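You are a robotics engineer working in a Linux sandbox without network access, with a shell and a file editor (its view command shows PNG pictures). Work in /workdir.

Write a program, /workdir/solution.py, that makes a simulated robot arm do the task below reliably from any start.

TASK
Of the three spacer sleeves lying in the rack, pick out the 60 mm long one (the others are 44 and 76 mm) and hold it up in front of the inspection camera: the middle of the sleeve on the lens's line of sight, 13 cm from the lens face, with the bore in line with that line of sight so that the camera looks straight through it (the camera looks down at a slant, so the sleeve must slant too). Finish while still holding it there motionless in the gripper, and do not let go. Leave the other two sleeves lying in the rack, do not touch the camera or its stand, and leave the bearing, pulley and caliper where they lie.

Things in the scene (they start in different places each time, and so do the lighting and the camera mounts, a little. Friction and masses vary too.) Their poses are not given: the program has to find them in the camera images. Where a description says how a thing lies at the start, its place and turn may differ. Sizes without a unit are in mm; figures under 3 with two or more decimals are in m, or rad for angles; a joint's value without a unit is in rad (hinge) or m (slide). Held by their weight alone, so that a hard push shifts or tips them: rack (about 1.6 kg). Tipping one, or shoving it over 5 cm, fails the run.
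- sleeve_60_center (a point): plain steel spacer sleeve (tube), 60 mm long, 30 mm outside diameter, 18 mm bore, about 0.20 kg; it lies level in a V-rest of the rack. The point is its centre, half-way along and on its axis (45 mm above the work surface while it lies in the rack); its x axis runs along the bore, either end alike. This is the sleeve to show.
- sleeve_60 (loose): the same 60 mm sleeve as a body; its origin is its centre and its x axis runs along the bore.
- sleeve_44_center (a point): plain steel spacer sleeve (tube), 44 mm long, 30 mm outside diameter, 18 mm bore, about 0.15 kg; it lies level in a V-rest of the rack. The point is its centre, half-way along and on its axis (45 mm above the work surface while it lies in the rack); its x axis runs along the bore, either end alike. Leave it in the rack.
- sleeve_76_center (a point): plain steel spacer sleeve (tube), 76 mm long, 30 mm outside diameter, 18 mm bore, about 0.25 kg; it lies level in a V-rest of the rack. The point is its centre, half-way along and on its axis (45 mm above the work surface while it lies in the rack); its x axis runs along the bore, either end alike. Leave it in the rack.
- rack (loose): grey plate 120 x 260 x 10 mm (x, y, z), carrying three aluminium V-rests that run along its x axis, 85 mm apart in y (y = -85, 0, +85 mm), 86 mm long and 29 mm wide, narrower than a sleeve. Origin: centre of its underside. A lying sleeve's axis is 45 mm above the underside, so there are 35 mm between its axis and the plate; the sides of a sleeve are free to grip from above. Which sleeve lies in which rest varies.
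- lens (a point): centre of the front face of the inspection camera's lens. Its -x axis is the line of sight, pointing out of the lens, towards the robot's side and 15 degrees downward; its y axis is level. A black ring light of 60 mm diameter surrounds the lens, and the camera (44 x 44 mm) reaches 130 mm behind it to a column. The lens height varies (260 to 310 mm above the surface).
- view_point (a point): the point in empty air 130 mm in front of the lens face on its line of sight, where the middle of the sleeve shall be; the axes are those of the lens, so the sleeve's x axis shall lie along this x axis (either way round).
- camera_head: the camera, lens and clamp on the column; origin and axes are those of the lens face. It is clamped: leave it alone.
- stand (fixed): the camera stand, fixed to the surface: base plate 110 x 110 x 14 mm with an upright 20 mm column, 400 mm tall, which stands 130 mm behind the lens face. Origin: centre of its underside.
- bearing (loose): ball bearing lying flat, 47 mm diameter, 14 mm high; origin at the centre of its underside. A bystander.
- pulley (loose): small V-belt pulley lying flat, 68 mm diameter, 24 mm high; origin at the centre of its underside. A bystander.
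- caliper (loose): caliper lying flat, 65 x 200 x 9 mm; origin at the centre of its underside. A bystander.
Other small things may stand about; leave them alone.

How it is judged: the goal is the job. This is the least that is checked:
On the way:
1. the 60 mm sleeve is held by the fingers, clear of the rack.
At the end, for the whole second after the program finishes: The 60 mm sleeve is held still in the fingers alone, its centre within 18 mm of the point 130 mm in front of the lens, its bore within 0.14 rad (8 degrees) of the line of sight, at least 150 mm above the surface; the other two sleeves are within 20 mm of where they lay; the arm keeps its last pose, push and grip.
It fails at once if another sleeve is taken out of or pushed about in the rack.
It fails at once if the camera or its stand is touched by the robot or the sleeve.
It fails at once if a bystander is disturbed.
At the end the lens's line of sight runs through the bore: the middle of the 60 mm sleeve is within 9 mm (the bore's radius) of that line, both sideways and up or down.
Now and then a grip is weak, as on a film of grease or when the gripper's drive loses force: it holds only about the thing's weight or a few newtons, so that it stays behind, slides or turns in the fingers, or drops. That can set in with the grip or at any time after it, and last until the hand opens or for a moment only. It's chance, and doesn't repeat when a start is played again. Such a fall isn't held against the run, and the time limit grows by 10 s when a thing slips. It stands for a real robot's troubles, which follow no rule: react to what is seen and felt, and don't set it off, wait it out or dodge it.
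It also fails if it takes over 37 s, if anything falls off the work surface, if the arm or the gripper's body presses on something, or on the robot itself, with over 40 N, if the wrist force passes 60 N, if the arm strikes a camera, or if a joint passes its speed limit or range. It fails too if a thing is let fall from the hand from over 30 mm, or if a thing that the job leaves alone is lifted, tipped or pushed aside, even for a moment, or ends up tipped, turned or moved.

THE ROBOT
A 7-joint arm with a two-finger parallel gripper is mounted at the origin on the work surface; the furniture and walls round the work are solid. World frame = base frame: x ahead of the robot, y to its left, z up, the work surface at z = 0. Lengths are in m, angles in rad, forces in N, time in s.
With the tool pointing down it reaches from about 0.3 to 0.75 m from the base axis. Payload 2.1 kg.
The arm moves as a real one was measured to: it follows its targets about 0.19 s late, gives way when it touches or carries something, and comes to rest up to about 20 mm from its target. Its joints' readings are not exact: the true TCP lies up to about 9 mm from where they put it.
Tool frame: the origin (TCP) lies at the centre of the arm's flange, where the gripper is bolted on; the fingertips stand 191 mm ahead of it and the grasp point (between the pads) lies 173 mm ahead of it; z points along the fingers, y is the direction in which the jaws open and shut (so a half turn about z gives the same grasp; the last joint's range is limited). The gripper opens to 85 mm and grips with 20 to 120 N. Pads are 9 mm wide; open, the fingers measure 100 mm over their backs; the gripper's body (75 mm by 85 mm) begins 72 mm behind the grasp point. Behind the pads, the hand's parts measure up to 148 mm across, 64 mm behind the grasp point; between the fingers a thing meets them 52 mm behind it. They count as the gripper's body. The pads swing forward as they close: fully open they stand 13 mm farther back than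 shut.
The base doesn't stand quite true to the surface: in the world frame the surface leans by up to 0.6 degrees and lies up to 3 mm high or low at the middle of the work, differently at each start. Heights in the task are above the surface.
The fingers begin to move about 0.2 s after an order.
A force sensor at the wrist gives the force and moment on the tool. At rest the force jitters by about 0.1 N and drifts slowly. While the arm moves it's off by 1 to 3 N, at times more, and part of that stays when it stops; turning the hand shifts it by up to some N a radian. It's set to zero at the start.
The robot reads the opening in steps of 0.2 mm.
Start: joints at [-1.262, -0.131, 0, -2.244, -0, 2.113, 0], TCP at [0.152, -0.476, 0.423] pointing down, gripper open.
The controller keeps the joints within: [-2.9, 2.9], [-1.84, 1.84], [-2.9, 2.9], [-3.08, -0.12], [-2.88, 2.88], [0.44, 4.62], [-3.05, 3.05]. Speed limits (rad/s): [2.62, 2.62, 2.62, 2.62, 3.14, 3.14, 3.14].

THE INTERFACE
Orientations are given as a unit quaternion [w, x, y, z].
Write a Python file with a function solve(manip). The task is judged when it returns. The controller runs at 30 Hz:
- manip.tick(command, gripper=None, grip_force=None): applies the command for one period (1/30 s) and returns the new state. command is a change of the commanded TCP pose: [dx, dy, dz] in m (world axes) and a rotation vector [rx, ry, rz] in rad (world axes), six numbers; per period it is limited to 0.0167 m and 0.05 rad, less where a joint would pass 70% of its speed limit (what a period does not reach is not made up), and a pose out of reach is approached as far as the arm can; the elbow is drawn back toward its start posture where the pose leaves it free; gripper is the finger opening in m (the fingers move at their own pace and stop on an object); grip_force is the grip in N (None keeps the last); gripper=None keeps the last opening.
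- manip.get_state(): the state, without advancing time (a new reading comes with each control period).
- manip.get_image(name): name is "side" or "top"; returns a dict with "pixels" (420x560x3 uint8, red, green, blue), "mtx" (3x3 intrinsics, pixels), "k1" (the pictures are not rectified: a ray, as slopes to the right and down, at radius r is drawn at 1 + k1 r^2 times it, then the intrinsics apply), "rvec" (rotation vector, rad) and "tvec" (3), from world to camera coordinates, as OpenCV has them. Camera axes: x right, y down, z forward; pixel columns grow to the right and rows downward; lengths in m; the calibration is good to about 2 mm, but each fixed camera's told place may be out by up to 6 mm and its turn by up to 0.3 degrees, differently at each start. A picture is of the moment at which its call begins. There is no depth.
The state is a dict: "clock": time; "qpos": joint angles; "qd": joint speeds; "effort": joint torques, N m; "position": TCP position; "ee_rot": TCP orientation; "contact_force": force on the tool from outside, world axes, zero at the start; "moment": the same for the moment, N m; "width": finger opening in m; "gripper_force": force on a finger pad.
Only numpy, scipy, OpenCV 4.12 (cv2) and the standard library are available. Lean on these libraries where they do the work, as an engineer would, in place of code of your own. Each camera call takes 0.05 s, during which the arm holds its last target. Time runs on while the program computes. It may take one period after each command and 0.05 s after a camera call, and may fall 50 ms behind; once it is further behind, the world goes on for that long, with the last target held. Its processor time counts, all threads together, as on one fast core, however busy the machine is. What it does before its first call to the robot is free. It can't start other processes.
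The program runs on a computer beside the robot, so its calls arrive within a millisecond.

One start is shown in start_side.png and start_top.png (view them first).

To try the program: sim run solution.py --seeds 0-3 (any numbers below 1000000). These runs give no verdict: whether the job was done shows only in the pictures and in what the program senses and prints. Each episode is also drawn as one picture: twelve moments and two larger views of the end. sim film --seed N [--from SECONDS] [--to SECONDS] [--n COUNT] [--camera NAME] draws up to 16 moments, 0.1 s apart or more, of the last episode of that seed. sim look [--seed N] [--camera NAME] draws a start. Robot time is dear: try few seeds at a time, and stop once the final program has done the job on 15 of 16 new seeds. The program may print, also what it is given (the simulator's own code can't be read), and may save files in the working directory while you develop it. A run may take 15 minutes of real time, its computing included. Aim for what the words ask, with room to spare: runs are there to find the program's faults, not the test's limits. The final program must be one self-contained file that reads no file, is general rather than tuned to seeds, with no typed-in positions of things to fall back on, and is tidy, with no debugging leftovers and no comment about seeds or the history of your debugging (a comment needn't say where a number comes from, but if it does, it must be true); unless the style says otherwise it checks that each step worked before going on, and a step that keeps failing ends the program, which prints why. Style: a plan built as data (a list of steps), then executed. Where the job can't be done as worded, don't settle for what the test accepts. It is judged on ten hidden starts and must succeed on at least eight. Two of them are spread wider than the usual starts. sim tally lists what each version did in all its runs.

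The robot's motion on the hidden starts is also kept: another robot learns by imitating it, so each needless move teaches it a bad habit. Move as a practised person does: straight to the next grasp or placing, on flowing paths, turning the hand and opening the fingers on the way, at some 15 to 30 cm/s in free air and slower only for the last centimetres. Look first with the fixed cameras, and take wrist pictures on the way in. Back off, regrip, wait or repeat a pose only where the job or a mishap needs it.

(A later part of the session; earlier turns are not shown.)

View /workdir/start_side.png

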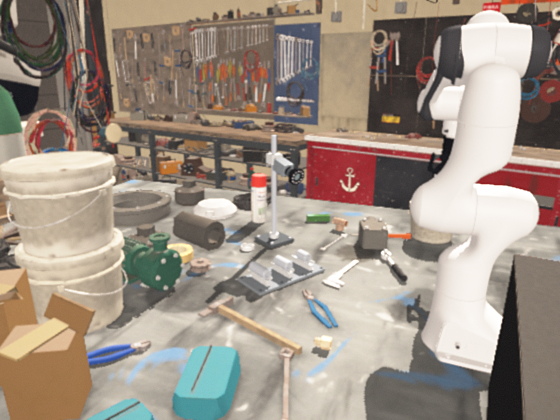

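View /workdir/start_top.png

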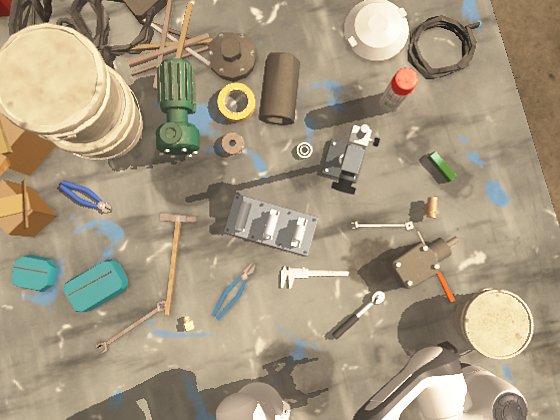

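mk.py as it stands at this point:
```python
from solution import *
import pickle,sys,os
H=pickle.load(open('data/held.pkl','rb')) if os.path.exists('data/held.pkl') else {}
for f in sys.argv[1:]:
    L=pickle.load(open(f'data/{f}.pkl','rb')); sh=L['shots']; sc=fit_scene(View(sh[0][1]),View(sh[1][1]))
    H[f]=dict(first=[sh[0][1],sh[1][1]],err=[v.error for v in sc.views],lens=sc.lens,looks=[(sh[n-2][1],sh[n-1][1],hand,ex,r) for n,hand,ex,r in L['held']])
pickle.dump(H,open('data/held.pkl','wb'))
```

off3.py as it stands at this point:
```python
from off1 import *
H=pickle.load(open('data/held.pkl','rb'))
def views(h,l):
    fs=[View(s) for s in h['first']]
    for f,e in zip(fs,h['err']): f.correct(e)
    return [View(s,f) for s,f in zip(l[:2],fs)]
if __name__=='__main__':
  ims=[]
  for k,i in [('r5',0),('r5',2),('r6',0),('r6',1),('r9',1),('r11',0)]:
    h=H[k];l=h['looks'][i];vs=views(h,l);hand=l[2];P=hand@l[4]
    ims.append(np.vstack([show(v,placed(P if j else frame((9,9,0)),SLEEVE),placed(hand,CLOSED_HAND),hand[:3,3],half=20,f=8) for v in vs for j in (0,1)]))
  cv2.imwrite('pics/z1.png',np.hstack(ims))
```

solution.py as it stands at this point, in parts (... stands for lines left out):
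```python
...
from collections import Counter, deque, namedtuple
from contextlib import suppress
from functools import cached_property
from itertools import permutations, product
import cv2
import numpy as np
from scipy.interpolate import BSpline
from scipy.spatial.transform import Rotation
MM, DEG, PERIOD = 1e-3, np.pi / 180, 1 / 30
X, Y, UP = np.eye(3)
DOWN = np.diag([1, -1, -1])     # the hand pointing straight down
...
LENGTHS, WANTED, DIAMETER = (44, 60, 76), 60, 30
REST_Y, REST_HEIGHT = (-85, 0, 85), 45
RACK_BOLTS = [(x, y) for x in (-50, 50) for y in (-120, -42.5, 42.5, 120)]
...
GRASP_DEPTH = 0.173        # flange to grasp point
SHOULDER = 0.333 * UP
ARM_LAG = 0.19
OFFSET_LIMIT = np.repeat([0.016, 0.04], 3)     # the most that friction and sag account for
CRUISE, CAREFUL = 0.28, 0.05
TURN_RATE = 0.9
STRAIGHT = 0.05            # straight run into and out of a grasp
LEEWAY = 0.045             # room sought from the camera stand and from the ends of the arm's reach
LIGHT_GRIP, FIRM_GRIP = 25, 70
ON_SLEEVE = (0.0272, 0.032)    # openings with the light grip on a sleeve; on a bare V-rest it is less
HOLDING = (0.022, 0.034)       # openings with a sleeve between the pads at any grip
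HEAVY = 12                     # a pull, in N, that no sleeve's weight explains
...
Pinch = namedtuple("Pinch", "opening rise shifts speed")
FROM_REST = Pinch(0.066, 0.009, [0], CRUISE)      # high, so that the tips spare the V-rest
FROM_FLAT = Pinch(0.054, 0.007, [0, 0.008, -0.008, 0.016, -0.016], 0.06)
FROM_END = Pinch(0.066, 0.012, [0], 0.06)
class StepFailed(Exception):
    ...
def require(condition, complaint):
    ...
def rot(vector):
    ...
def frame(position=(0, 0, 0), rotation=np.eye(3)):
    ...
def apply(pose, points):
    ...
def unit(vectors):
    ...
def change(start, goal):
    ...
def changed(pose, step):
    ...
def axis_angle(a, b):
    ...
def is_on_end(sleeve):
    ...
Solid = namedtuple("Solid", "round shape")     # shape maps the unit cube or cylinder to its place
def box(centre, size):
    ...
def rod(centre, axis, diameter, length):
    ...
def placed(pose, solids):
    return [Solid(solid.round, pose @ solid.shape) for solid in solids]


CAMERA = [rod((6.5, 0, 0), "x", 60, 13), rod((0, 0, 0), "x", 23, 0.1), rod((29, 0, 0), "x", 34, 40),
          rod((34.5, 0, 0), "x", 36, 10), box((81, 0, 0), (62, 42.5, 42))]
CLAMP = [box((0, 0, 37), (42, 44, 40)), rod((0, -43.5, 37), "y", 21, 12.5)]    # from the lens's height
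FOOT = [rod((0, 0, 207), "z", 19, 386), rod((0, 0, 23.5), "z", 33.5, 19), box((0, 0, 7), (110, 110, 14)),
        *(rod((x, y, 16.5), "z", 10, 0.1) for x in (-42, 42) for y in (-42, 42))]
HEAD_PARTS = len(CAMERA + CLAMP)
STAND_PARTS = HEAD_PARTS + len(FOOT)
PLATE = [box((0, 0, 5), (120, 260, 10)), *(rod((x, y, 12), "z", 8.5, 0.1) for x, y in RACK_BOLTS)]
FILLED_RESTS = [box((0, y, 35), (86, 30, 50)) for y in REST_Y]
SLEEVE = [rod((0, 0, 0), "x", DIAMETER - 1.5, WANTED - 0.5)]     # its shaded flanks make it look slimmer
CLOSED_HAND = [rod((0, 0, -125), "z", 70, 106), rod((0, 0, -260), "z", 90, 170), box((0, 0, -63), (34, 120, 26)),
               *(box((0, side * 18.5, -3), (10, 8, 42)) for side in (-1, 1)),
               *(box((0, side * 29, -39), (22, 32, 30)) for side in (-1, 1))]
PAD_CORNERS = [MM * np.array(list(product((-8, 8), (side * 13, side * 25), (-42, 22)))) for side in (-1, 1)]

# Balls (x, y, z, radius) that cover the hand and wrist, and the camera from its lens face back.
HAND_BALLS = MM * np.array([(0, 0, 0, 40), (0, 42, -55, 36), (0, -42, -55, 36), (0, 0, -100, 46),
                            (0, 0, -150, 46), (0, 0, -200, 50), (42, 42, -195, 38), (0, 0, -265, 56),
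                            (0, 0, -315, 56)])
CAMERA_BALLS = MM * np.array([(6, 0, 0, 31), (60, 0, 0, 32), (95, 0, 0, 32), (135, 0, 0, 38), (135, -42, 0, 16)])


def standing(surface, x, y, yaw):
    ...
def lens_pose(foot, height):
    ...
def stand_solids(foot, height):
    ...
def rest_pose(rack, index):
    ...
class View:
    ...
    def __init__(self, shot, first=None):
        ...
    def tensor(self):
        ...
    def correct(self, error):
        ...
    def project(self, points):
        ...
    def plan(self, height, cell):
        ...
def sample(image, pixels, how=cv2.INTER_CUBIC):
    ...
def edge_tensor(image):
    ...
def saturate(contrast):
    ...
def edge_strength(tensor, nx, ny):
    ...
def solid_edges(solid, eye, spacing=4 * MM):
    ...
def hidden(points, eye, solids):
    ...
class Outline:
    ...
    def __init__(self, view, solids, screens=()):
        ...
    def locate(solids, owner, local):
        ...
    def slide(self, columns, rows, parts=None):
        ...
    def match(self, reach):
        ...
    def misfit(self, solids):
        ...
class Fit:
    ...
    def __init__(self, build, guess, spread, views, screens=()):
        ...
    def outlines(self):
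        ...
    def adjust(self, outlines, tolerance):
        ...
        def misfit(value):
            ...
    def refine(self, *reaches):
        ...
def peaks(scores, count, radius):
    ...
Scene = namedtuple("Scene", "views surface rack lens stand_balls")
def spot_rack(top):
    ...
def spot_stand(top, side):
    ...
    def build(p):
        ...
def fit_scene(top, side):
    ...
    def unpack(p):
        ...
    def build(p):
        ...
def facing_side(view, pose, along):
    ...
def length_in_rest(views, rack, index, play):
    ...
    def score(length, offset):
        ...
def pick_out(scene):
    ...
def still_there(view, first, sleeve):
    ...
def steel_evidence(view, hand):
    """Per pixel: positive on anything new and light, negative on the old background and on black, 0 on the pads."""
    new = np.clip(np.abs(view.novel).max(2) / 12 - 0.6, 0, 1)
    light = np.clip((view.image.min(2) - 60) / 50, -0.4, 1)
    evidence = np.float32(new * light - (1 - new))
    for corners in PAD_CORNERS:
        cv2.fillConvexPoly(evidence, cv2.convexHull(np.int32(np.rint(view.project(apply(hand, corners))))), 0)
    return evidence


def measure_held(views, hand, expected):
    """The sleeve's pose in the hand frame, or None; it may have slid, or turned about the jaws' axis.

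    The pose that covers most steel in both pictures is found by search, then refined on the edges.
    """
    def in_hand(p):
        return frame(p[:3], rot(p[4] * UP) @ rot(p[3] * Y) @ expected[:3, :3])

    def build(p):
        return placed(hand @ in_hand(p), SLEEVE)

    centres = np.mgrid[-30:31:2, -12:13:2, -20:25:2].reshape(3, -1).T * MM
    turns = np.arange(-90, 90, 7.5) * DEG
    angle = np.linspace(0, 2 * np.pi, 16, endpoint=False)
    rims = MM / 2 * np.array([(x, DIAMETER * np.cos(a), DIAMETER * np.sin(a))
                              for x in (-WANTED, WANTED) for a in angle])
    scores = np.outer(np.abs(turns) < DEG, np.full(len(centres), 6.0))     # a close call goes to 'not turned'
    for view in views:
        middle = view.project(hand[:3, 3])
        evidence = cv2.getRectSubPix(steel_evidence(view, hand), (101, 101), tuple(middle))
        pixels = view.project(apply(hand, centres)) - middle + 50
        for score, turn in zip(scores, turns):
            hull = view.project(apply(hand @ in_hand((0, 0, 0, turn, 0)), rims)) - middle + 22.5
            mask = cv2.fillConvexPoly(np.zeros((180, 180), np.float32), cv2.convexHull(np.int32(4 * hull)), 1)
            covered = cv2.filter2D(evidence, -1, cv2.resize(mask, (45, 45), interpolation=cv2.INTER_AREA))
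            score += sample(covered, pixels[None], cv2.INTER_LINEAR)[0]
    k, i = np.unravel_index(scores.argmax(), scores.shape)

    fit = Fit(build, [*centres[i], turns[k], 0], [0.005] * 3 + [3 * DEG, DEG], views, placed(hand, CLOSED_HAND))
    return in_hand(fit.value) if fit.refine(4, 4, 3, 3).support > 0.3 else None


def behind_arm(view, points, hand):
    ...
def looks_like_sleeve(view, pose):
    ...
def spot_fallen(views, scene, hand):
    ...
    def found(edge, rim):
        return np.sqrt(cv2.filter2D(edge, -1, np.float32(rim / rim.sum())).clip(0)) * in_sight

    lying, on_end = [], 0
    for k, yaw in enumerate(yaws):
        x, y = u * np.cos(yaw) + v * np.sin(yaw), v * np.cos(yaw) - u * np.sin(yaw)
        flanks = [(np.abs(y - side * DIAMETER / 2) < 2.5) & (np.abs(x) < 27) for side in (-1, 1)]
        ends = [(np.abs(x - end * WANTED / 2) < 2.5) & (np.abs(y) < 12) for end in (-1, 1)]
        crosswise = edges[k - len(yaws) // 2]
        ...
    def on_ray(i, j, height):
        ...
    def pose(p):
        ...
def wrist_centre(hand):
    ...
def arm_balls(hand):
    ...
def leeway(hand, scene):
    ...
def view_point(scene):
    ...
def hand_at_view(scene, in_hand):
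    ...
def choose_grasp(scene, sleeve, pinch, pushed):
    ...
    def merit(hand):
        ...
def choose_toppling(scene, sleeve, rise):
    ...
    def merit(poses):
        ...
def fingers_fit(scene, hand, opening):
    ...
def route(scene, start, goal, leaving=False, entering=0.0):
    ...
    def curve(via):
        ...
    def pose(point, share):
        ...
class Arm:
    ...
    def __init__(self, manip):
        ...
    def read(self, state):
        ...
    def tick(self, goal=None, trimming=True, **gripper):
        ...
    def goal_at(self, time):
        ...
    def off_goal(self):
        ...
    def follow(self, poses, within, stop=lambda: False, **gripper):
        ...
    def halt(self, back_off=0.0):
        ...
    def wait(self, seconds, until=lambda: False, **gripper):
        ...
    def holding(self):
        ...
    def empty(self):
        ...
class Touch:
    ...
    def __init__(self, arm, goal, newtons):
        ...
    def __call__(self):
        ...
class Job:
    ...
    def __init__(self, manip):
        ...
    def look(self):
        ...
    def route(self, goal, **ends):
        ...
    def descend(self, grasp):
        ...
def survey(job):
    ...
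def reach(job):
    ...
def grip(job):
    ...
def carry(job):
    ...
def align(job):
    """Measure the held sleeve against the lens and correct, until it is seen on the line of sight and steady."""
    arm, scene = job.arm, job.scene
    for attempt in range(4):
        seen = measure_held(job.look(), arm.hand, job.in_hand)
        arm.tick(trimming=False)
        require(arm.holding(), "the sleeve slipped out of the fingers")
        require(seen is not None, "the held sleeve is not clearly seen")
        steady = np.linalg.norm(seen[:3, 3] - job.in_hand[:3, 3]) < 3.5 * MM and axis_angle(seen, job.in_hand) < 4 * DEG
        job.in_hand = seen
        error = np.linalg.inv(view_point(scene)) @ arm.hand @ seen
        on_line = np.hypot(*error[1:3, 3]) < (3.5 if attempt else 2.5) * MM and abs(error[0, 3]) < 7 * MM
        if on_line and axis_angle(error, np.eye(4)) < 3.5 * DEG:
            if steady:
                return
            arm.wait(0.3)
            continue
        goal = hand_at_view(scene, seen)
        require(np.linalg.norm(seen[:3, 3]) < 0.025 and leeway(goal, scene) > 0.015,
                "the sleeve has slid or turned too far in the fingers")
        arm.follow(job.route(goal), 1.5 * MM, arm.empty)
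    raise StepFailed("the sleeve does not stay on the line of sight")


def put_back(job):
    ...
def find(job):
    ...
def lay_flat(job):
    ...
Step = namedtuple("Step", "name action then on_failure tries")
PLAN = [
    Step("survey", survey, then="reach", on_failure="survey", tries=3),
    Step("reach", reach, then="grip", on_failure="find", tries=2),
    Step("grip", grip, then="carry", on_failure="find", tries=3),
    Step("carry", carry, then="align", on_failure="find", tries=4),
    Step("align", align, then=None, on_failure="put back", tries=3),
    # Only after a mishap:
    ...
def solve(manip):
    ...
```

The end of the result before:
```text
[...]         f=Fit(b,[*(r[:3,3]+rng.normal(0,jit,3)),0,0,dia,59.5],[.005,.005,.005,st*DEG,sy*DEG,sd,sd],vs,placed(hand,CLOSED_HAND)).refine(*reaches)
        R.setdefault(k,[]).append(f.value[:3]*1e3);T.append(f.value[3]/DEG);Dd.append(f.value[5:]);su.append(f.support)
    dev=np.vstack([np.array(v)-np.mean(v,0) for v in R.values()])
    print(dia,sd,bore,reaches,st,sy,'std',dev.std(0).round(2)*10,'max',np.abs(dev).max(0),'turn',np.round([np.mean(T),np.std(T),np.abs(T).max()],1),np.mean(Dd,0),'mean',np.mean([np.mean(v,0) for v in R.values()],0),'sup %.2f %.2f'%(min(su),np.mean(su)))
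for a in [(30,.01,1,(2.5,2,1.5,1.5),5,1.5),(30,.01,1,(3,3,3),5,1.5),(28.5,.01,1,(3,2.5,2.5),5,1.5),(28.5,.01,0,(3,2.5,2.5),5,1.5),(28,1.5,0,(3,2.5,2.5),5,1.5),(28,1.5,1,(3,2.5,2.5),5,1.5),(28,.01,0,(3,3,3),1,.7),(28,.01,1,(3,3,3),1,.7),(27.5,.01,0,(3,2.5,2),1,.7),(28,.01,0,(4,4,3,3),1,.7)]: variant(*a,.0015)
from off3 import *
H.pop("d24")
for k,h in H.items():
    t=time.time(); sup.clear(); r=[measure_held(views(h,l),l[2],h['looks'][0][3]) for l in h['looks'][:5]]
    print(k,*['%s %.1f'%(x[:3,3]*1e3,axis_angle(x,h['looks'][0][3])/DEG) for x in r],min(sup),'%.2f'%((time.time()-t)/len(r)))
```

```bash
cd /workdir && export OMP_NUM_THREADS=1; python mk.py r211; cat > off11.py <<'E'
from off3 import *
F=[]; o=Fit.refine
def ref2(s,*a): F.append(s); return o(s,*a)
Fit.refine=ref2
ims=[]
h=H['r211']
for l in h['looks']:
    vs=views(h,l);hand=l[2];measure_held(vs,hand,l[3]); f=F[-1]; col=[]
    sol=f.build(f.value); os=f.outlines()
    for x in os: x.match(3)
    print(f.guess*1e3,f.value*1e3,f.support,[(len(x.weight),((np.abs(x.misfit(sol))<.6)&(x.weight>0)).mean()) for x in os])
    for v in vs:
        row=[show(v,placed(frame((9,9,0)),SLEEVE),[],hand[:3,3],half=26,f=7),show(v,sol,placed(hand,CLOSED_HAND),hand[:3,3],half=26,f=7)]
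        e=steel_evidence(v,hand); v.image=np.dstack([e*127+128]*3); row.append(show(v,sol,[],hand[:3,3],half=26,f=7))
        col.append(np.hstack(row))
    ims.append(np.vstack(col))
cv2.imwrite('pics/z2.png',np.vstack(ims))
for k,h in H.items():
    out=[]
    for l in h['looks'][:4]:
        vs=views(h,l); measure_held(vs,l[2],h['looks'][0][3]); f=F[-1]; sol=f.build(f.value); os=f.outlines()
        for x in os: x.match(3)
        out.append('/'.join('%.2f'%((np.abs(x.misfit(sol))<.6)&(x.weight>0)).mean() for x in os))
    print(k,*out)
E
python off11.py
```

View /workdir/pics/z2.png

```text
[ -30.    -2.   -20.  -785.4    0. ] [ -32.    -1.7  -18.1 -773.6    0.3] 0.0 [(0, np.float64(nan)), (59, np.float64(0.3728813559322034))]
[2. 2. 4. 0. 0.] [  1.9   2.6   5.8 -13.2  -1.4] 0.6511627906976745 [(35, np.float64(0.6857142857142857)), (43, np.float64(0.6511627906976745))]
r0 0.85/0.77 0.73/0.70 0.61/0.63
r1 0.71/0.83 0.76/0.78
r2 0.79/0.71 0.79/0.57
r3 0.84/0.72 0.93/0.72
r4 0.68/0.78 0.65/0.76
r5 0.79/0.76 0.78/0.69 0.83/0.69 0.83/0.74
r6 0.71/0.82 0.71/0.82 0.66/0.82
r7 0.78/0.68 0.81/0.76
r8 0.54/0.89 0.46/0.78
r9 0.69/0.77 0.71/0.84 0.84/0.88 0.81/0.64
r10 0.67/0.80 0.68/0.81
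r11 0.69/0.81 0.74/0.76 0.76/0.74
r12 0.86/0.76 0.89/0.74
r13 0.60/0.80 0.84/0.87 0.61/0.79
d21 0.77/0.86 0.68/0.86
d22 0.68/0.70 0.74/0.70 0.83/0.72 0.80/0.71
d23 0.69/0.46 0.82/0.57 0.83/0.63
d24 0.49/0.37
d25 0.74/0.79 0.50/0.70
w3 0.95/0.67
w32 0.89/0.92 0.74/0.75 0.89/0.89 0.92/0.85
d27 0.36/0.56
r110 0.64/0.80 0.64/0.80 0.69/0.78
r111 0.63/0.76 0.63/0.76
r114 0.62/0.78 0.67/0.76 0.58/0.83
r115 0.71/0.75 0.82/0.73
r211 nan/0.37 0.69/0.65
/workdir/off11.py:11: RuntimeWarning: Mean of empty slice.
  print(f.guess*1e3,f.value*1e3,f.support,[(len(x.weight),((np.abs(x.misfit(sol))<.6)&(x.weight>0)).mean()) for x in os])
numpy/_core/_methods.py:144: RuntimeWarning: invalid value encountered in scalar divide
  ret = ret.dtype.type(ret / rcount)
/workdir/off11.py:23: RuntimeWarning: Mean of empty slice.
  out.append('/'.join('%.2f'%((np.abs(x.misfit(sol))<.6)&(x.weight>0)).mean() for x in os))
```

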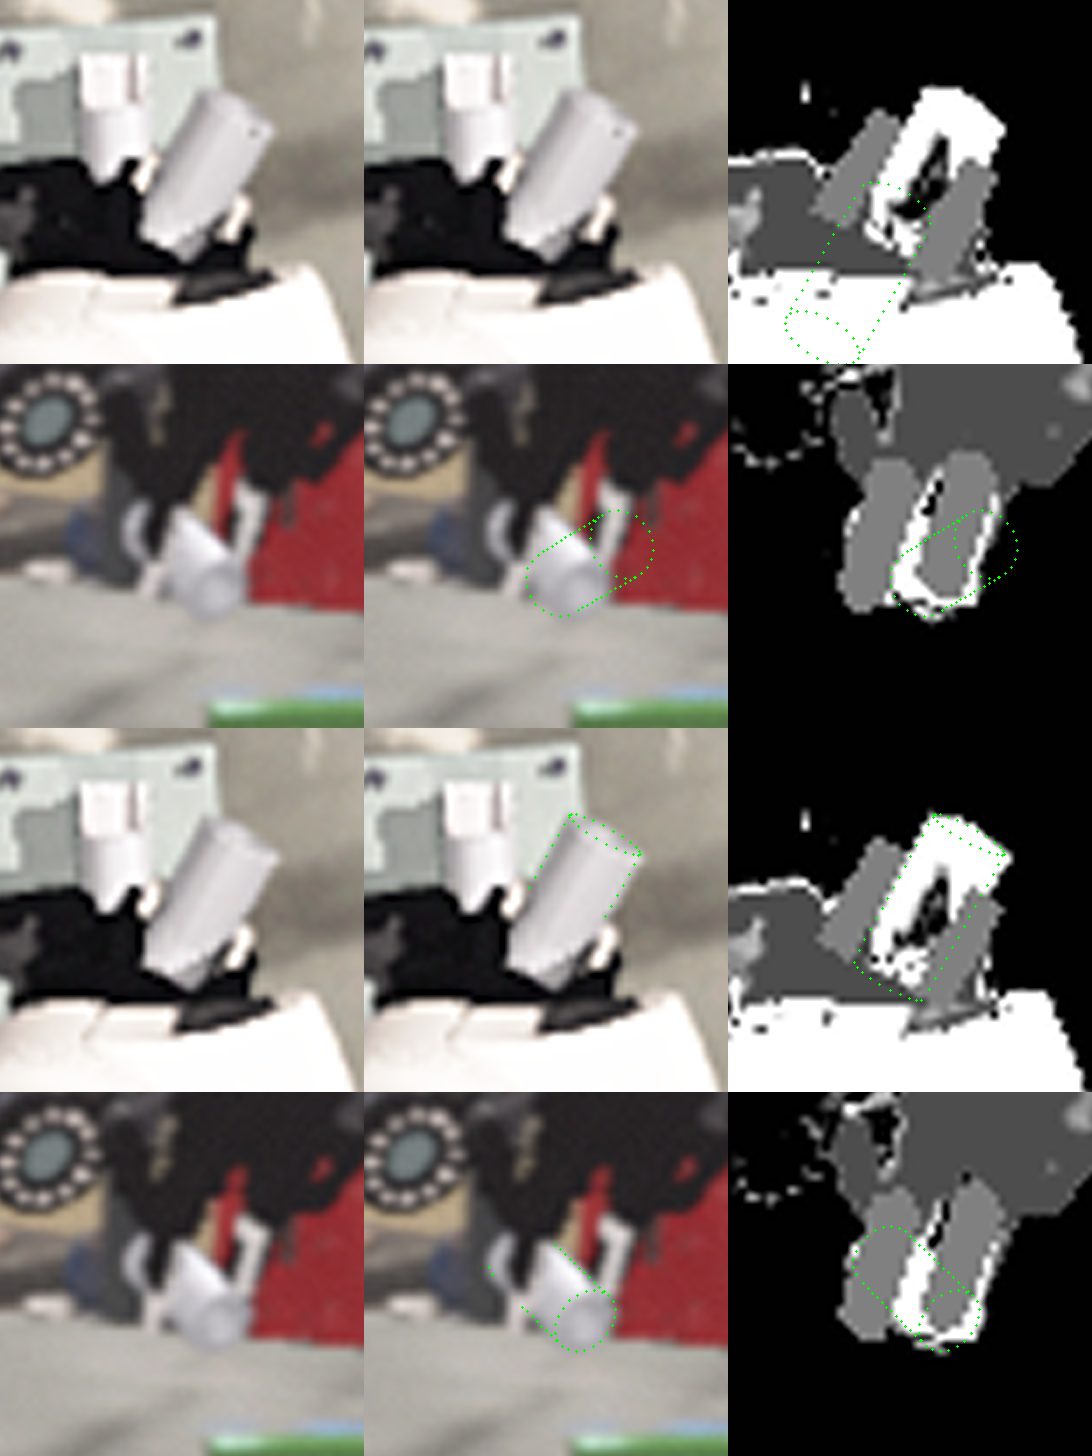

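```bash
cd /workdir && export OMP_NUM_THREADS=1; cp solution.py sol_v16.bak; python - <<'E'
s=open('solution.py').read()
def sub(a,b):
    global s
    assert s.count(a)==1,a
    s=s.replace(a,b)
sub('''    """Per pixel: positive on anything new and light, negative on the old background and on black, 0 on the pads."""
''','''    """Per pixel: positive on anything new and light, negative on the old background and on black.

    The pads and the wrist, which are light too, count for nothing.
    """
''')
sub('''    for corners in PAD_CORNERS:
''','''    for corners in (*PAD_CORNERS, WRIST_CORNERS):
''')
sub('''for side in (-1, 1)]

# Balls''','''for side in (-1, 1)]
WRIST_CORNERS = MM * np.array(list(product((-45, 55), (-45, 55), (-300, -170))))

# Balls''')
sub('''    The pose that covers most steel in both pictures is found by search, then refined on the edges.
''','''    The pose that covers most steel in both pictures is found by search, once close to the expected pose and
    once far and wide. Both are refined on the edges, and the one that fits them better is taken.
''')
sub('''    scores = np.outer(np.abs(turns) < DEG, np.full(len(centres), 6.0))     # a close call goes to 'not turned'
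''','''    close = np.outer(np.abs(turns) < DEG, np.linalg.norm(centres - expected[:3, 3], axis=1) < 0.012)
    scores = 6.0 * close     # a near tie goes to 'not slipped'
''')
sub('''    k, i = np.unravel_index(scores.argmax(), scores.shape)

    fit = Fit(build, [*centres[i], turns[k], 0], [0.005] * 3 + [3 * DEG, DEG], views, placed(hand, CLOSED_HAND))
    return in_hand(fit.value) if fit.refine(4, 4, 3, 3).support > 0.3 else None
''','''
    starts = {np.unravel_index(s.argmax(), s.shape) for s in (scores, np.where(close, scores, -np.inf))}
    fits = [Fit(build, [*centres[i], turns[k], 0], [0.005] * 3 + [3 * DEG, DEG], views, placed(hand, CLOSED_HAND))
            for k, i in starts]
    fit = max((fit.refine(4, 4, 3, 3) for fit in fits), key=lambda fit: fit.support)
    return in_hand(fit.value) if fit.support > 0.3 else None
''')
open('solution.py','w').write(s)
E
python mk.py r30 r31 r32 r33 r34 r35 r36 r37 r38 r39 r40 r41 w8 w37 b42 b43 d28 d29 d20
cat > off12.py <<'E'
from off3 import *
import importlib.machinery as M
O=M.SourceFileLoader('old','sol_v16.bak').load_module()
from multiprocessing import Pool
def work(k):
    h=H[k]; out=[]
    for l in h['looks'][:5]:
        vs=views(h,l); ex=l[3]; a=O.measure_held(vs,l[2],ex); sup.clear(); t=time.time(); b=measure_held(vs,l[2],ex); t=time.time()-t
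        d='old None' if a is None else 'new None' if b is None else 'd %.1f %.1f'%(np.linalg.norm(a[:3,3]-b[:3,3])*1e3,axis_angle(a,b)/DEG)
        out.append('%s turn %s %s'%(d,b is not None and '%.0f'%(axis_angle(b,ex)/DEG),sup[:]))
    return k,out,t
for k,o,t in Pool(4).map(work,[k for k in H if H[k]['looks']]): print(k,' | '.join(o),'%.2f'%t)
ims=[]
for k in ['r211','r8','r110','r5','r33','w32']:
    h=H[k];l=h['looks'][0];vs=views(h,l);hand=l[2];P=hand@measure_held(vs,hand,l[3]);col=[]
    for v in vs:
        col.append(show(v,placed(P,SLEEVE),placed(hand,CLOSED_HAND),hand[:3,3],half=40,f=3))
        e=steel_evidence(v,hand); v.image=np.dstack([e*127+128]*3); col.append(show(v,placed(P,SLEEVE),[],hand[:3,3],half=40,f=3))
    ims.append(np.vstack(col))
cv2.imwrite('pics/z2.png',np.hstack(ims))
E
python off12.py
```

View /workdir/pics/z2.png

```text
r0 d 0.0 0.0 turn 1 [0.77] | d 0.0 0.0 turn 0 [0.7] | d 0.0 0.0 turn 1 [0.64] 0.31
r1 d 0.0 0.0 turn 1 [0.71] | d 0.1 0.0 turn 1 [0.71] 0.31
r2 d 0.4 0.2 turn 0 [0.64] | d 0.3 0.5 turn 1 [0.58] 0.26
r3 d 0.0 0.0 turn 1 [0.75] | d 0.0 0.0 turn 1 [0.68] 0.35
r4 d 0.0 0.0 turn 0 [0.68] | d 0.0 0.0 turn 0 [0.59] 0.25
r5 d 0.0 0.0 turn 1 [0.74] | d 0.0 0.0 turn 2 [0.69] | d 0.0 0.0 turn 1 [0.74] | d 0.0 0.0 turn 2 [0.71] | d 0.0 0.0 turn 1 [0.55] 0.22
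r6 d 0.0 0.0 turn 0 [0.71] | d 0.0 0.0 turn 0 [0.71] | d 0.0 0.0 turn 0 [0.69] 0.32
r7 d 0.0 0.0 turn 1 [0.68] | d 0.0 0.0 turn 1 [0.69] 0.22
r8 d 0.0 0.0 turn 0 [0.54] | d 0.0 0.0 turn 1 [0.46] 0.22
r9 d 0.0 0.0 turn 0 [0.69] | d 0.0 0.0 turn 0 [0.57] | d 0.0 0.0 turn 2 [0.53] | d 0.0 0.0 turn 1 [0.7] 0.30
r10 d 0.0 0.0 turn 0 [0.64] | d 0.0 0.0 turn 1 [0.68] 0.22
r11 d 0.0 0.0 turn 0 [0.66] | d 0.0 0.0 turn 2 [0.74] | d 0.0 0.0 turn 1 [0.74] 0.25
r12 d 0.0 0.0 turn 1 [0.74] | d 0.0 0.0 turn 0 [0.83] 0.23
r13 d 0.2 0.0 turn 1 [0.66] | d 0.0 0.0 turn 2 [0.78] | d 0.0 0.0 turn 0 [0.58] 0.22
d21 d 0.0 0.0 turn 0 [0.74] | d 0.7 0.1 turn 0 [0.77] 0.24
d22 d 0.0 0.0 turn 1 [0.62] | d 0.0 0.0 turn 0 [0.72] | d 0.0 0.0 turn 2 [0.56] | d 0.0 0.0 turn 1 [0.66] 0.24
d23 d 0.0 0.0 turn 4 [0.51] | d 0.0 0.0 turn 1 [0.48] | d 0.0 0.0 turn 0 [0.49] 0.23
d24 d 31.2 45.2 turn 0 [0.35, 0.39] 0.24
d25 d 0.0 0.0 turn 0 [0.65] | d 0.5 0.3 turn 2 [0.62] 0.22
w3 d 0.0 0.0 turn 76 [0.27, 0.69] 0.23
w32 d 1.1 3.9 turn 87 [0.69, 0.25] | d 0.2 0.4 turn 4 [0.74] | d 0.0 0.0 turn 0 [0.88] | d 0.0 0.0 turn 1 [0.83] 0.23
d27 d 0.0 0.0 turn 22 [0.3, 0.33] 0.24
r110 d 0.0 0.0 turn 0 [0.61] | d 0.0 0.0 turn 1 [0.64] | d 0.2 0.3 turn 1 [0.61] 0.25
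r111 d 0.0 0.0 turn 0 [0.6] | d 0.2 0.2 turn 1 [0.66] 0.23
r114 d 0.3 0.4 turn 1 [0.68] | d 0.4 0.1 turn 1 [0.67] | d 0.4 0.1 turn 1 [0.64] 0.22
r115 d 0.0 0.0 turn 1 [0.65] | d 0.0 0.0 turn 1 [0.73] 0.23
r211 old None turn 1 [0.6] | d 0.0 0.0 turn 1 [0.65] 0.23
r30 d 0.2 0.1 turn 1 [0.51] | d 0.0 0.0 turn 0 [0.44] 0.23
r31 d 0.6 0.0 turn 1 [0.66] | d 0.0 0.0 turn 0 [0.67] 0.22
r32 d 0.0 0.0 turn 0 [0.79] | d 0.1 0.2 turn 1 [0.89] 0.29
r33 d 0.0 0.0 turn 0 [0.67] | d 0.0 0.0 turn 0 [0.65] 0.23
r34 d 0.0 0.0 turn 1 [0.56] | d 0.0 0.0 turn 0 [0.59] 0.23
r35 d 0.1 0.1 turn 2 [0.64] 0.24
r36 d 0.0 0.0 turn 0 [0.74] | d 0.0 0.0 turn 1 [0.71] 0.23
r37 d 0.4 0.3 turn 1 [0.67] | d 0.0 0.0 turn 1 [0.67] | d 0.0 0.0 turn 0 [0.7] 0.24
r38 d 0.0 0.0 turn 1 [0.68] | d 0.0 0.0 turn 0 [0.7] 0.25
r39 d 0.4 0.0 turn 0 [0.69] 0.24
r40 d 0.0 0.0 turn 0 [0.76] | d 0.2 0.0 turn 0 [0.7] 0.23
r41 d 0.4 0.2 turn 1 [0.59] 0.22
w8 d 1.1 4.5 turn 76 [0.69, 0.19] | d 0.2 0.1 turn 2 [0.53] | d 0.0 0.0 turn 1 [0.54] | d 0.0 0.0 turn 0 [0.51] 0.22
w37 d 0.0 0.0 turn 1 [0.64] | d 0.0 0.0 turn 2 [0.67] | d 0.0 0.0 turn 1 [0.61] 0.25
b42 d 0.0 0.0 turn 0 [0.54] | d 0.0 0.0 turn 0 [0.58] | d 0.2 0.1 turn 0 [0.46] 0.23
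b43 d 0.0 0.0 turn 1 [0.67] | d 0.0 0.0 turn 0 [0.78] | d 0.0 0.0 turn 0 [0.73] 0.25
d28 d 0.9 1.1 turn 1 [0.59] | d 0.1 0.1 turn 1 [0.46] | d 0.2 0.1 turn 0 [0.46] 0.28
d29 d 0.0 0.0 turn 2 [0.77] | d 0.0 0.0 turn 1 [0.8] 0.22
d20 d 0.0 0.0 turn 0 [0.64] | d 0.0 0.0 turn 0 [0.63] | d 0.0 0.0 turn 0 [0.67] 0.31
```

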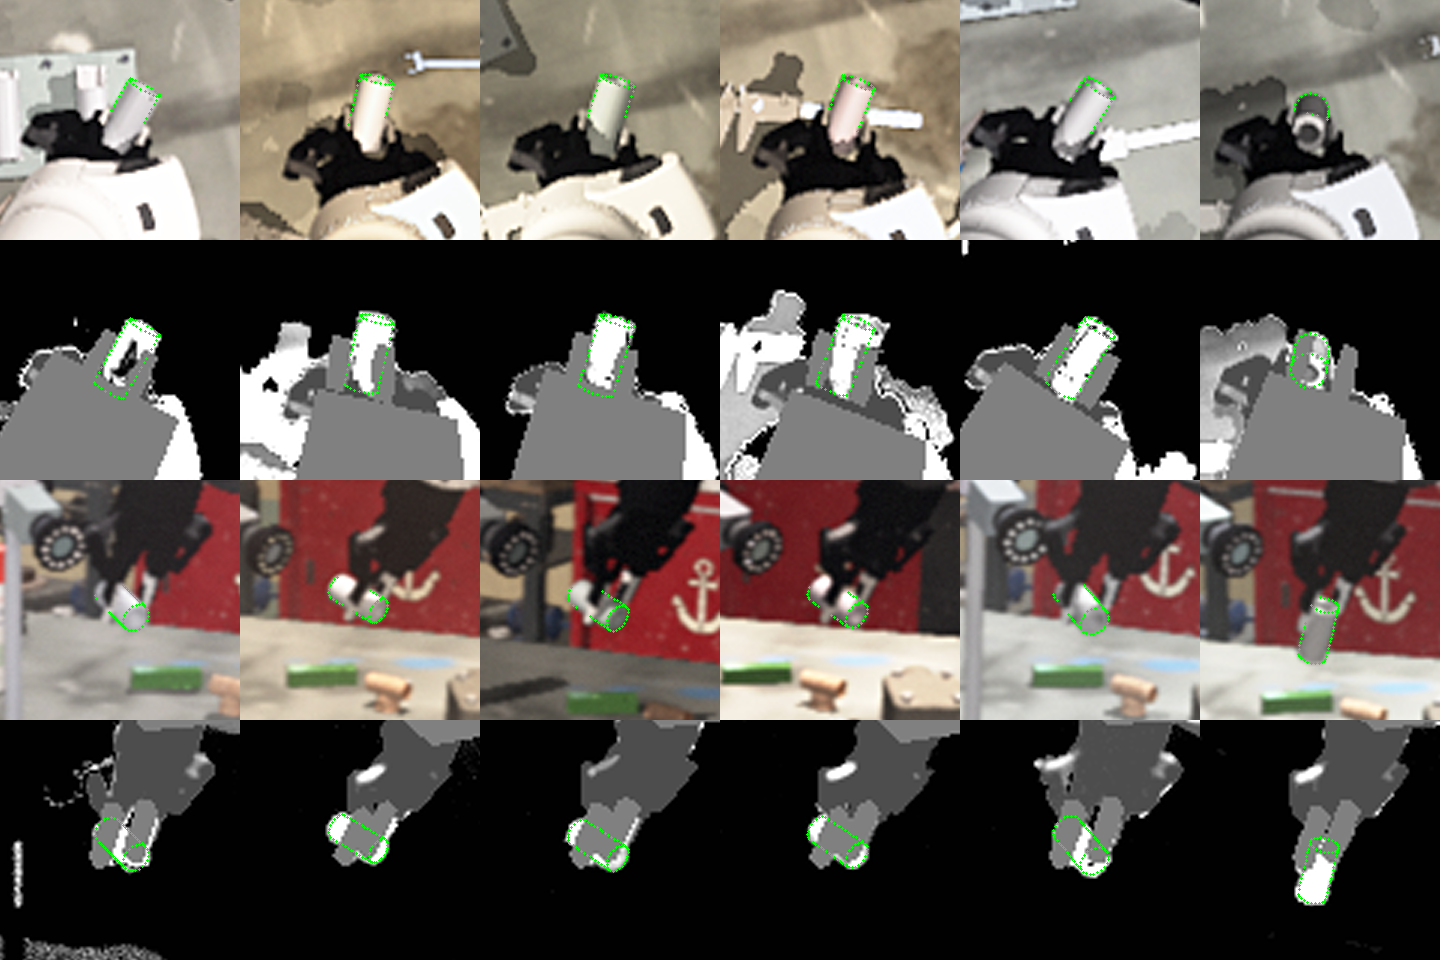

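```bash
cd /workdir && export OMP_NUM_THREADS=1; python - <<'E'
s=open('solution.py').read()
a='''        require(seen is not None, "the held sleeve is not clearly seen")
'''
assert s.count(a)==1
s=s.replace(a,'''        if seen is None and attempt == 0:
            continue
'''+a)
open('solution.py','w').write(s)
E
sim run solution.py --seeds 211,300-307 | grep -v -e printed: -e drawn | sed 's/(forces smoothed.*limit)//'
```

```text
seed 211: ran (9.42 s, 0.59 s of it while the program computed)
  peaks : {'wrist_N': 4.47, 'joint_speed': 0.28}
    8.1 s: holding the 60 mm sleeve on the line of sight.
seed 300: ran (9.73 s, 0.73 s of it while the program computed)
  peaks : {'wrist_N': 3.71, 'joint_speed': 0.57}
    8.4 s: holding the 60 mm sleeve on the line of sight.
seed 301: ran (9.32 s, 0.72 s of it while the program computed)
  peaks : {'wrist_N': 7.18, 'joint_speed': 0.22}
    8.0 s: holding the 60 mm sleeve on the line of sight.
seed 302: ran (10.3 s, 0.87 s of it while the program computed)
  peaks : {'wrist_N': 7.07, 'joint_speed': 0.29}
    9.0 s: holding the 60 mm sleeve on the line of sight.
seed 303: ran (8.92 s, 0.72 s of it while the program computed)
  peaks : {'wrist_N': 3.89, 'joint_speed': 0.23}
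    7.6 s: holding the 60 mm sleeve on the line of sight.
seed 304: ran (8.85 s, 0.65 s of it while the program computed)
  peaks : {'wrist_N': 2.52, 'joint_speed': 0.26}
    7.5 s: holding the 60 mm sleeve on the line of sight.
seed 305: ran (10.06 s, 0.79 s of it while the program computed)
  peaks : {'wrist_N': 2.51, 'joint_speed': 0.22}
    8.8 s: holding the 60 mm sleeve on the line of sight.
seed 306: ran (9.96 s, 0.62 s of it while the program computed)
  peaks : {'wrist_N': 3.54, 'joint_speed': 0.28}
    8.7 s: holding the 60 mm sleeve on the line of sight.
seed 307: ran (10.47 s, 0.64 s of it while the program computed)
  peaks : {'wrist_N': 6.77, 'joint_speed': 0.3}
    9.2 s: holding the 60 mm sleeve on the line of sight.
9 run
```

```bash
cd /workdir && export OMP_NUM_THREADS=1; sim run solution.py --seeds 308-315 | grep -v -e printed: | sed 's/(forces smoothed.*limit)//'; sim tally | tail -5
```

```text
seed 308: ran (9.24 s, 0.54 s of it while the program computed)
  peaks : {'wrist_N': 4.37, 'joint_speed': 0.27}
    7.9 s: holding the 60 mm sleeve on the line of sight.
seed 309: ran (9.48 s, 0.92 s of it while the program computed)
  peaks : {'wrist_N': 8.18, 'joint_speed': 0.26}
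    8.2 s: holding the 60 mm sleeve on the line of sight.
seed 310: ran (8.94 s, 0.44 s of it while the program computed)
  peaks : {'wrist_N': 3.33, 'joint_speed': 0.26}
    7.6 s: holding the 60 mm sleeve on the line of sight.
seed 311: ran (10.29 s, 0.56 s of it while the program computed)
  peaks : {'wrist_N': 2.61, 'joint_speed': 0.26}
    9.0 s: holding the 60 mm sleeve on the line of sight.
seed 312: ran (9.06 s, 0.92 s of it while the program computed)
  peaks : {'wrist_N': 3.58, 'joint_speed': 0.24}
    7.8 s: holding the 60 mm sleeve on the line of sight.
seed 313: ran (10.24 s, 0.71 s of it while the program computed)
  peaks : {'wrist_N': 3.98, 'joint_speed': 0.24}
    8.9 s: holding the 60 mm sleeve on the line of sight.
seed 314: ran (9.54 s, 0.88 s of it while the program computed)
  peaks : {'wrist_N': 3.11, 'joint_speed': 0.29}
    8.2 s: holding the 60 mm sleeve on the line of sight.
seed 315: ran (9.19 s, 0.69 s of it while the program computed)
  peaks : {'wrist_N': 4.48, 'joint_speed': 0.24}
    7.9 s: holding the 60 mm sleeve on the line of sight.
seed 308 drawn, picture: /workdir/pics/film_142_308.png
seed 309 drawn, picture: /workdir/pics/film_142_309.png
seed 310 drawn, picture: /workdir/pics/film_142_310.png
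seed 311 drawn, picture: /workdir/pics/film_142_311.png
seed 312 drawn, picture: /workdir/pics/film_142_312.png
seed 313 drawn, picture: /workdir/pics/film_142_313.png
seed 314 drawn, picture: /workdir/pics/film_142_314.png
seed 315 drawn, picture: /workdir/pics/film_142_315.png
8 run
version 14, dev.py: 1 runs, on seeds 32; peak wrist force 6 N, highest fall 3 mm, largest shift of a thing to be left alone 0 mm
version 15, dev.py: 6 runs, on seeds 12,37,110-111,114-115; peak wrist force 7 N, highest fall 0 mm, largest shift of a thing to be left alone 1 mm
version 16, solution.py: 16 runs, on seeds 200-215; peak wrist force 11 N, highest fall 1 mm, largest shift of a thing to be left alone 2 mm
version 17, dev.py: 1 runs, on seeds 211; peak wrist force 4 N, highest fall 0 mm, largest shift of a thing to be left alone 0 mm
version 18, solution.py as it stands: 17 runs, on seeds 211,300-315; peak wrist force 8 N, highest fall 0 mm, largest shift of a thing to be left alone 0 mm
```

```bash
cd /workdir && python - <<'E'
import cv2,glob,numpy as np
for name,rng in (('a',range(300,308)),('b',range(308,316))):
    T=[]
    for s in rng:
        im=cv2.imread(sorted(glob.glob(f'pics/film_*_{s}.png'))[-1])
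        t=cv2.resize(im[800:1010,180:440],None,fx=1.7,fy=1.7,interpolation=cv2.INTER_CUBIC)
        d=cv2.resize(im[815:925,850:1010],(t.shape[1],300),interpolation=cv2.INTER_CUBIC)
        c=np.vstack([t,d]); cv2.putText(c,str(s),(5,20),0,.7,(0,255,255),2); T.append(c)
    cv2.imwrite(f'pics/end_{name}.png',np.vstack([np.hstack(T[:4]),np.hstack(T[4:])]))
E
```

View /workdir/pics/end_a.png

View /workdir/pics/end_b.png

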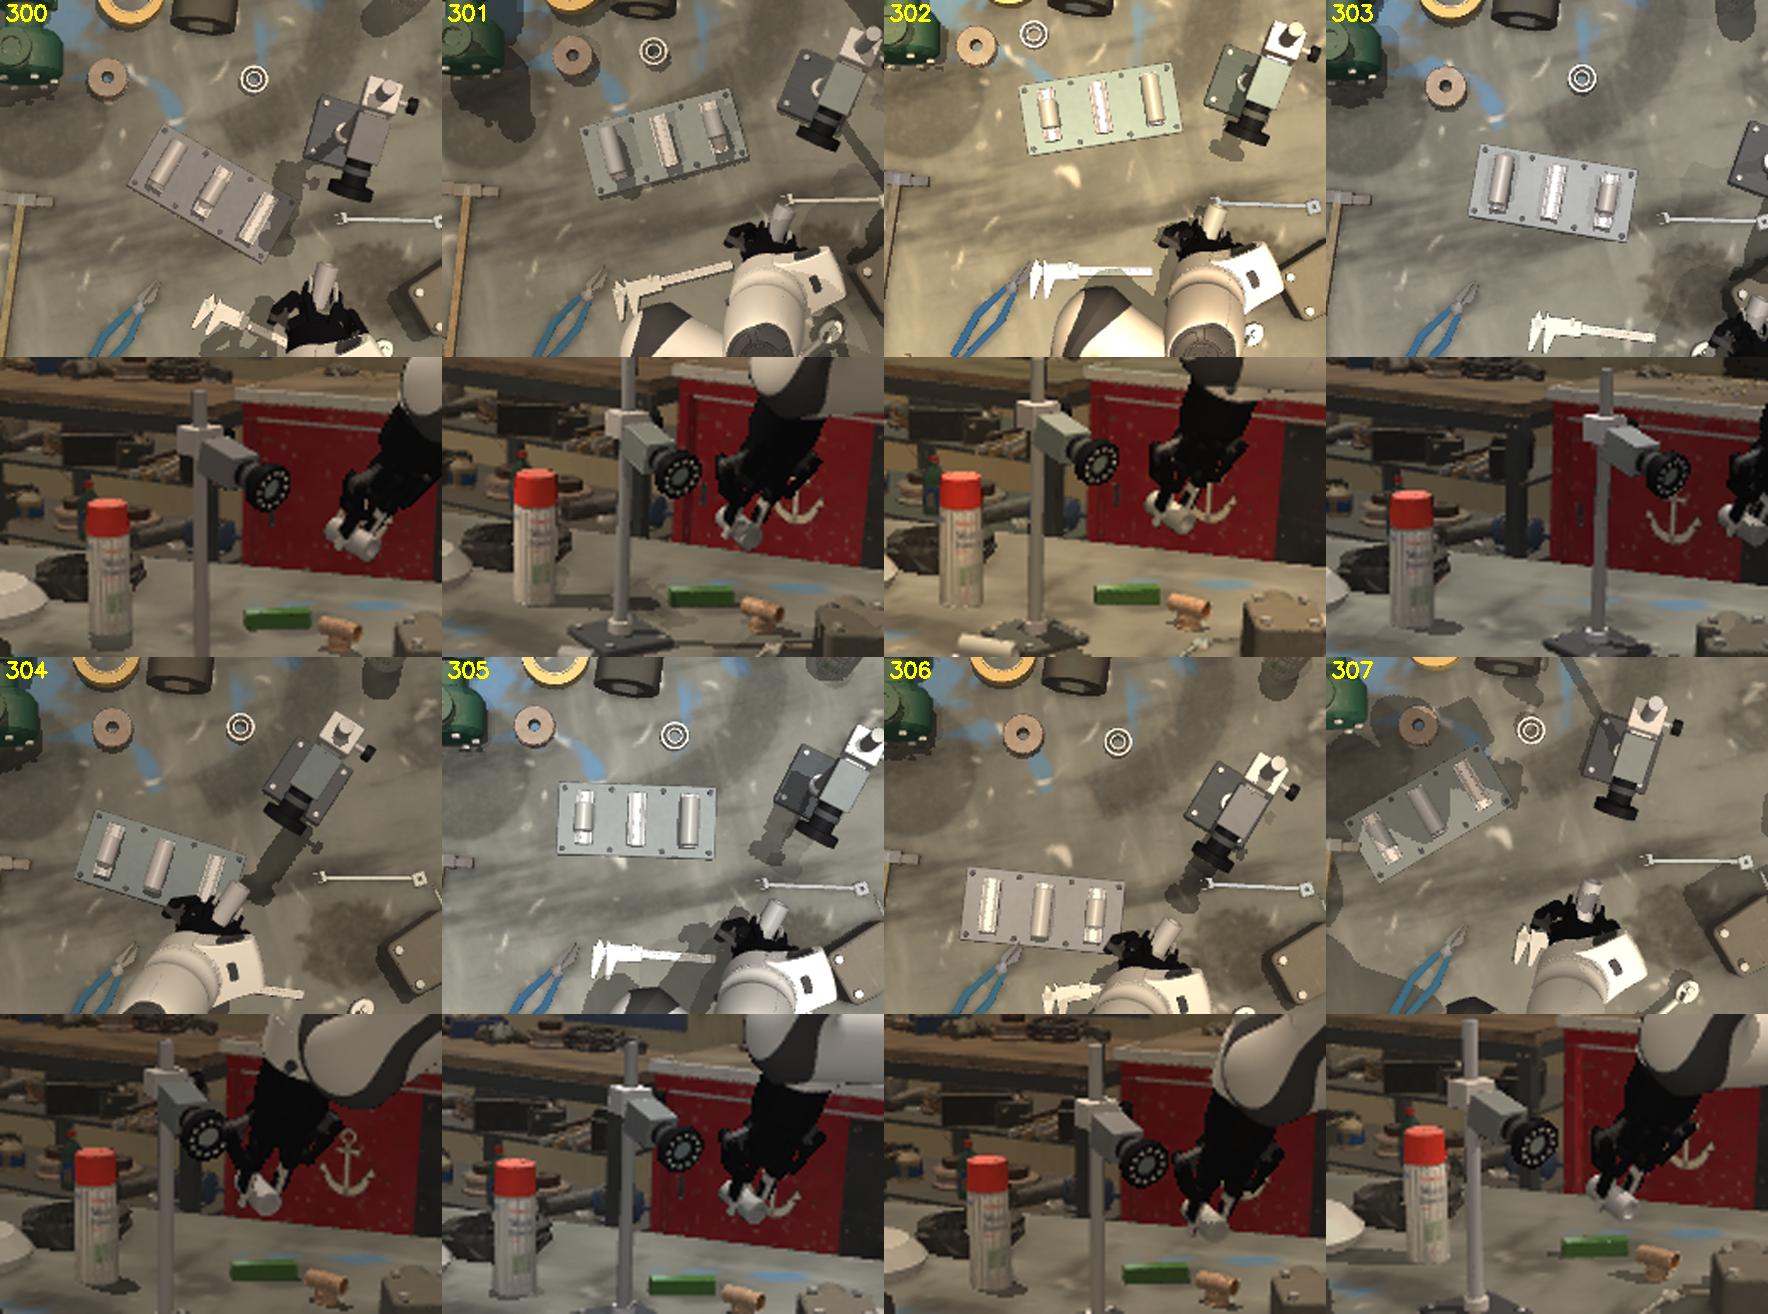

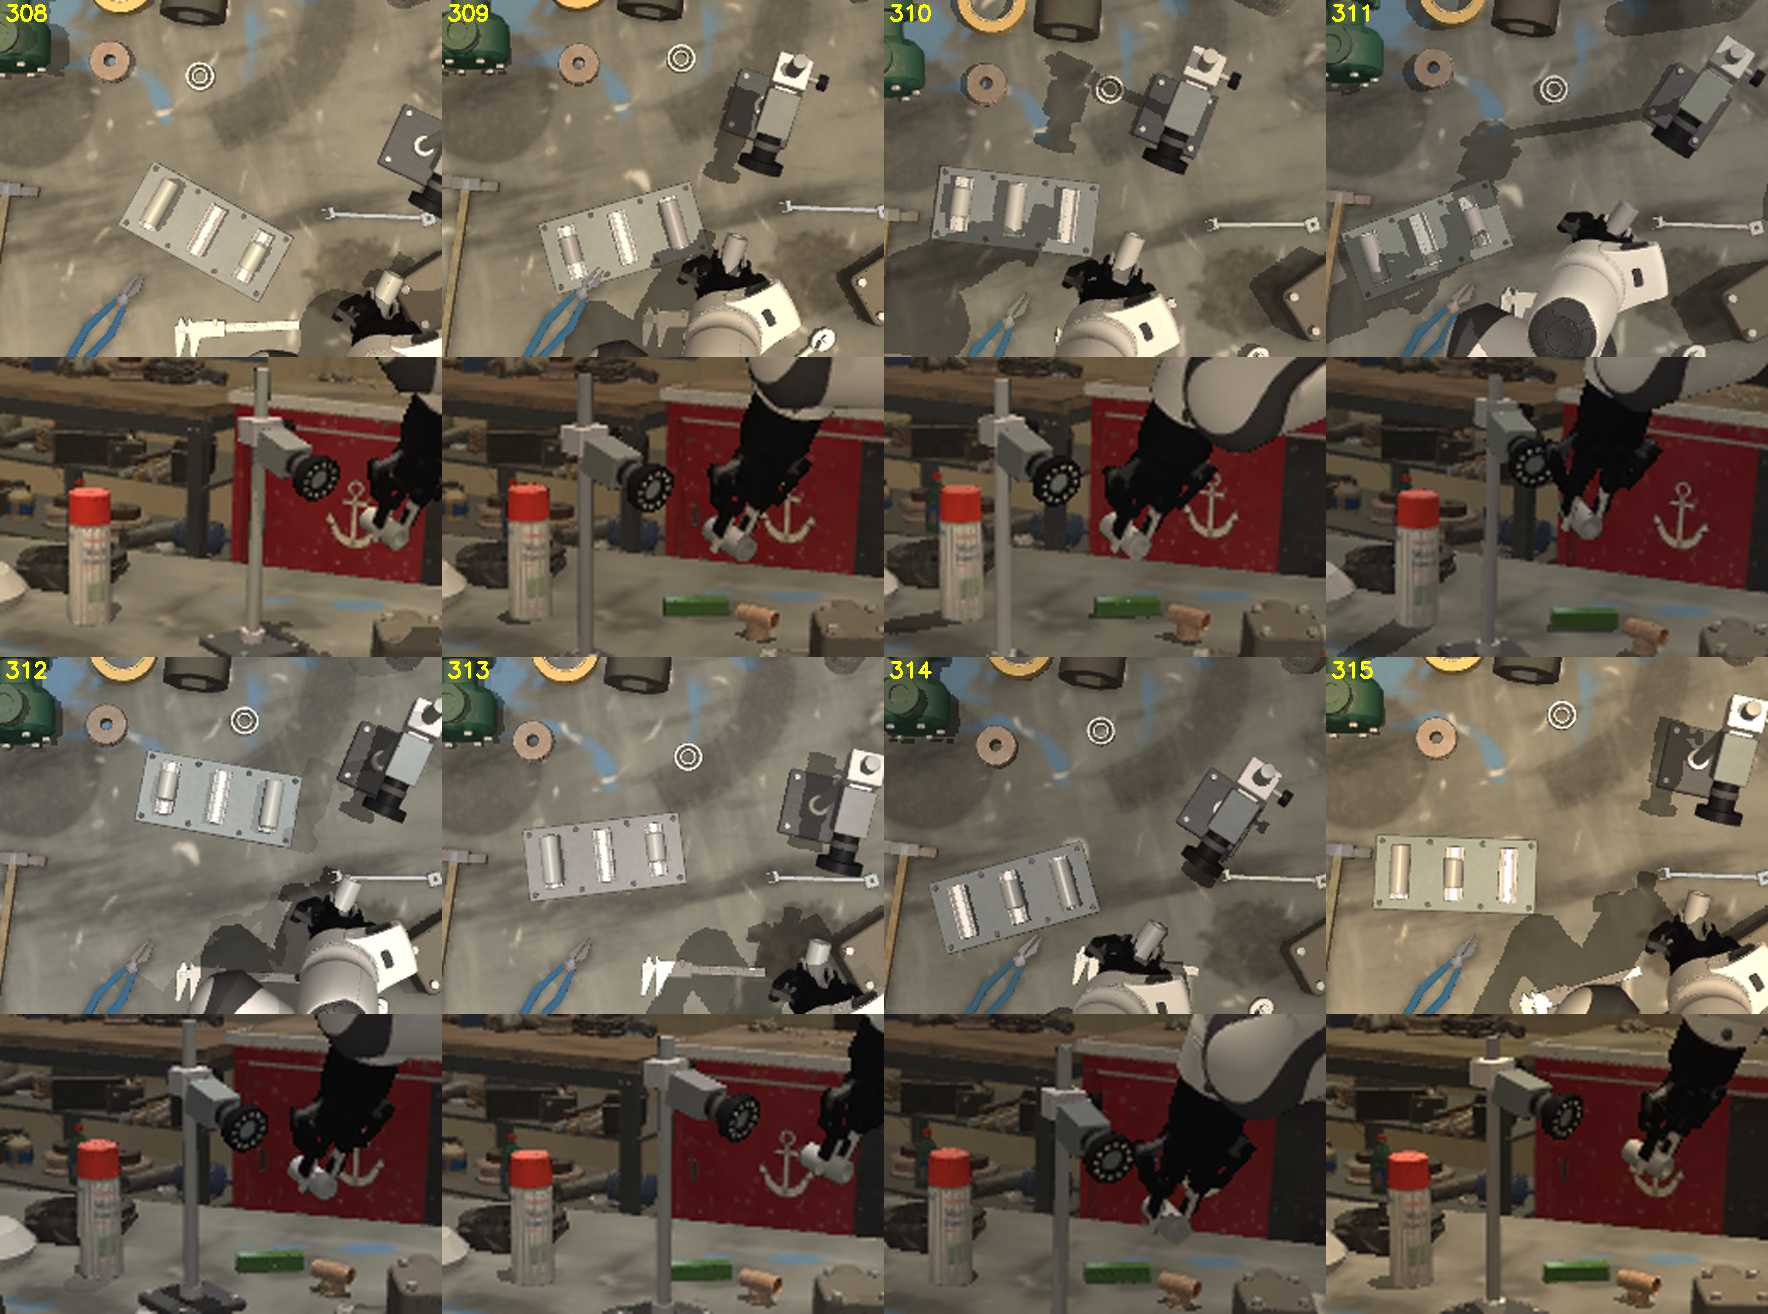

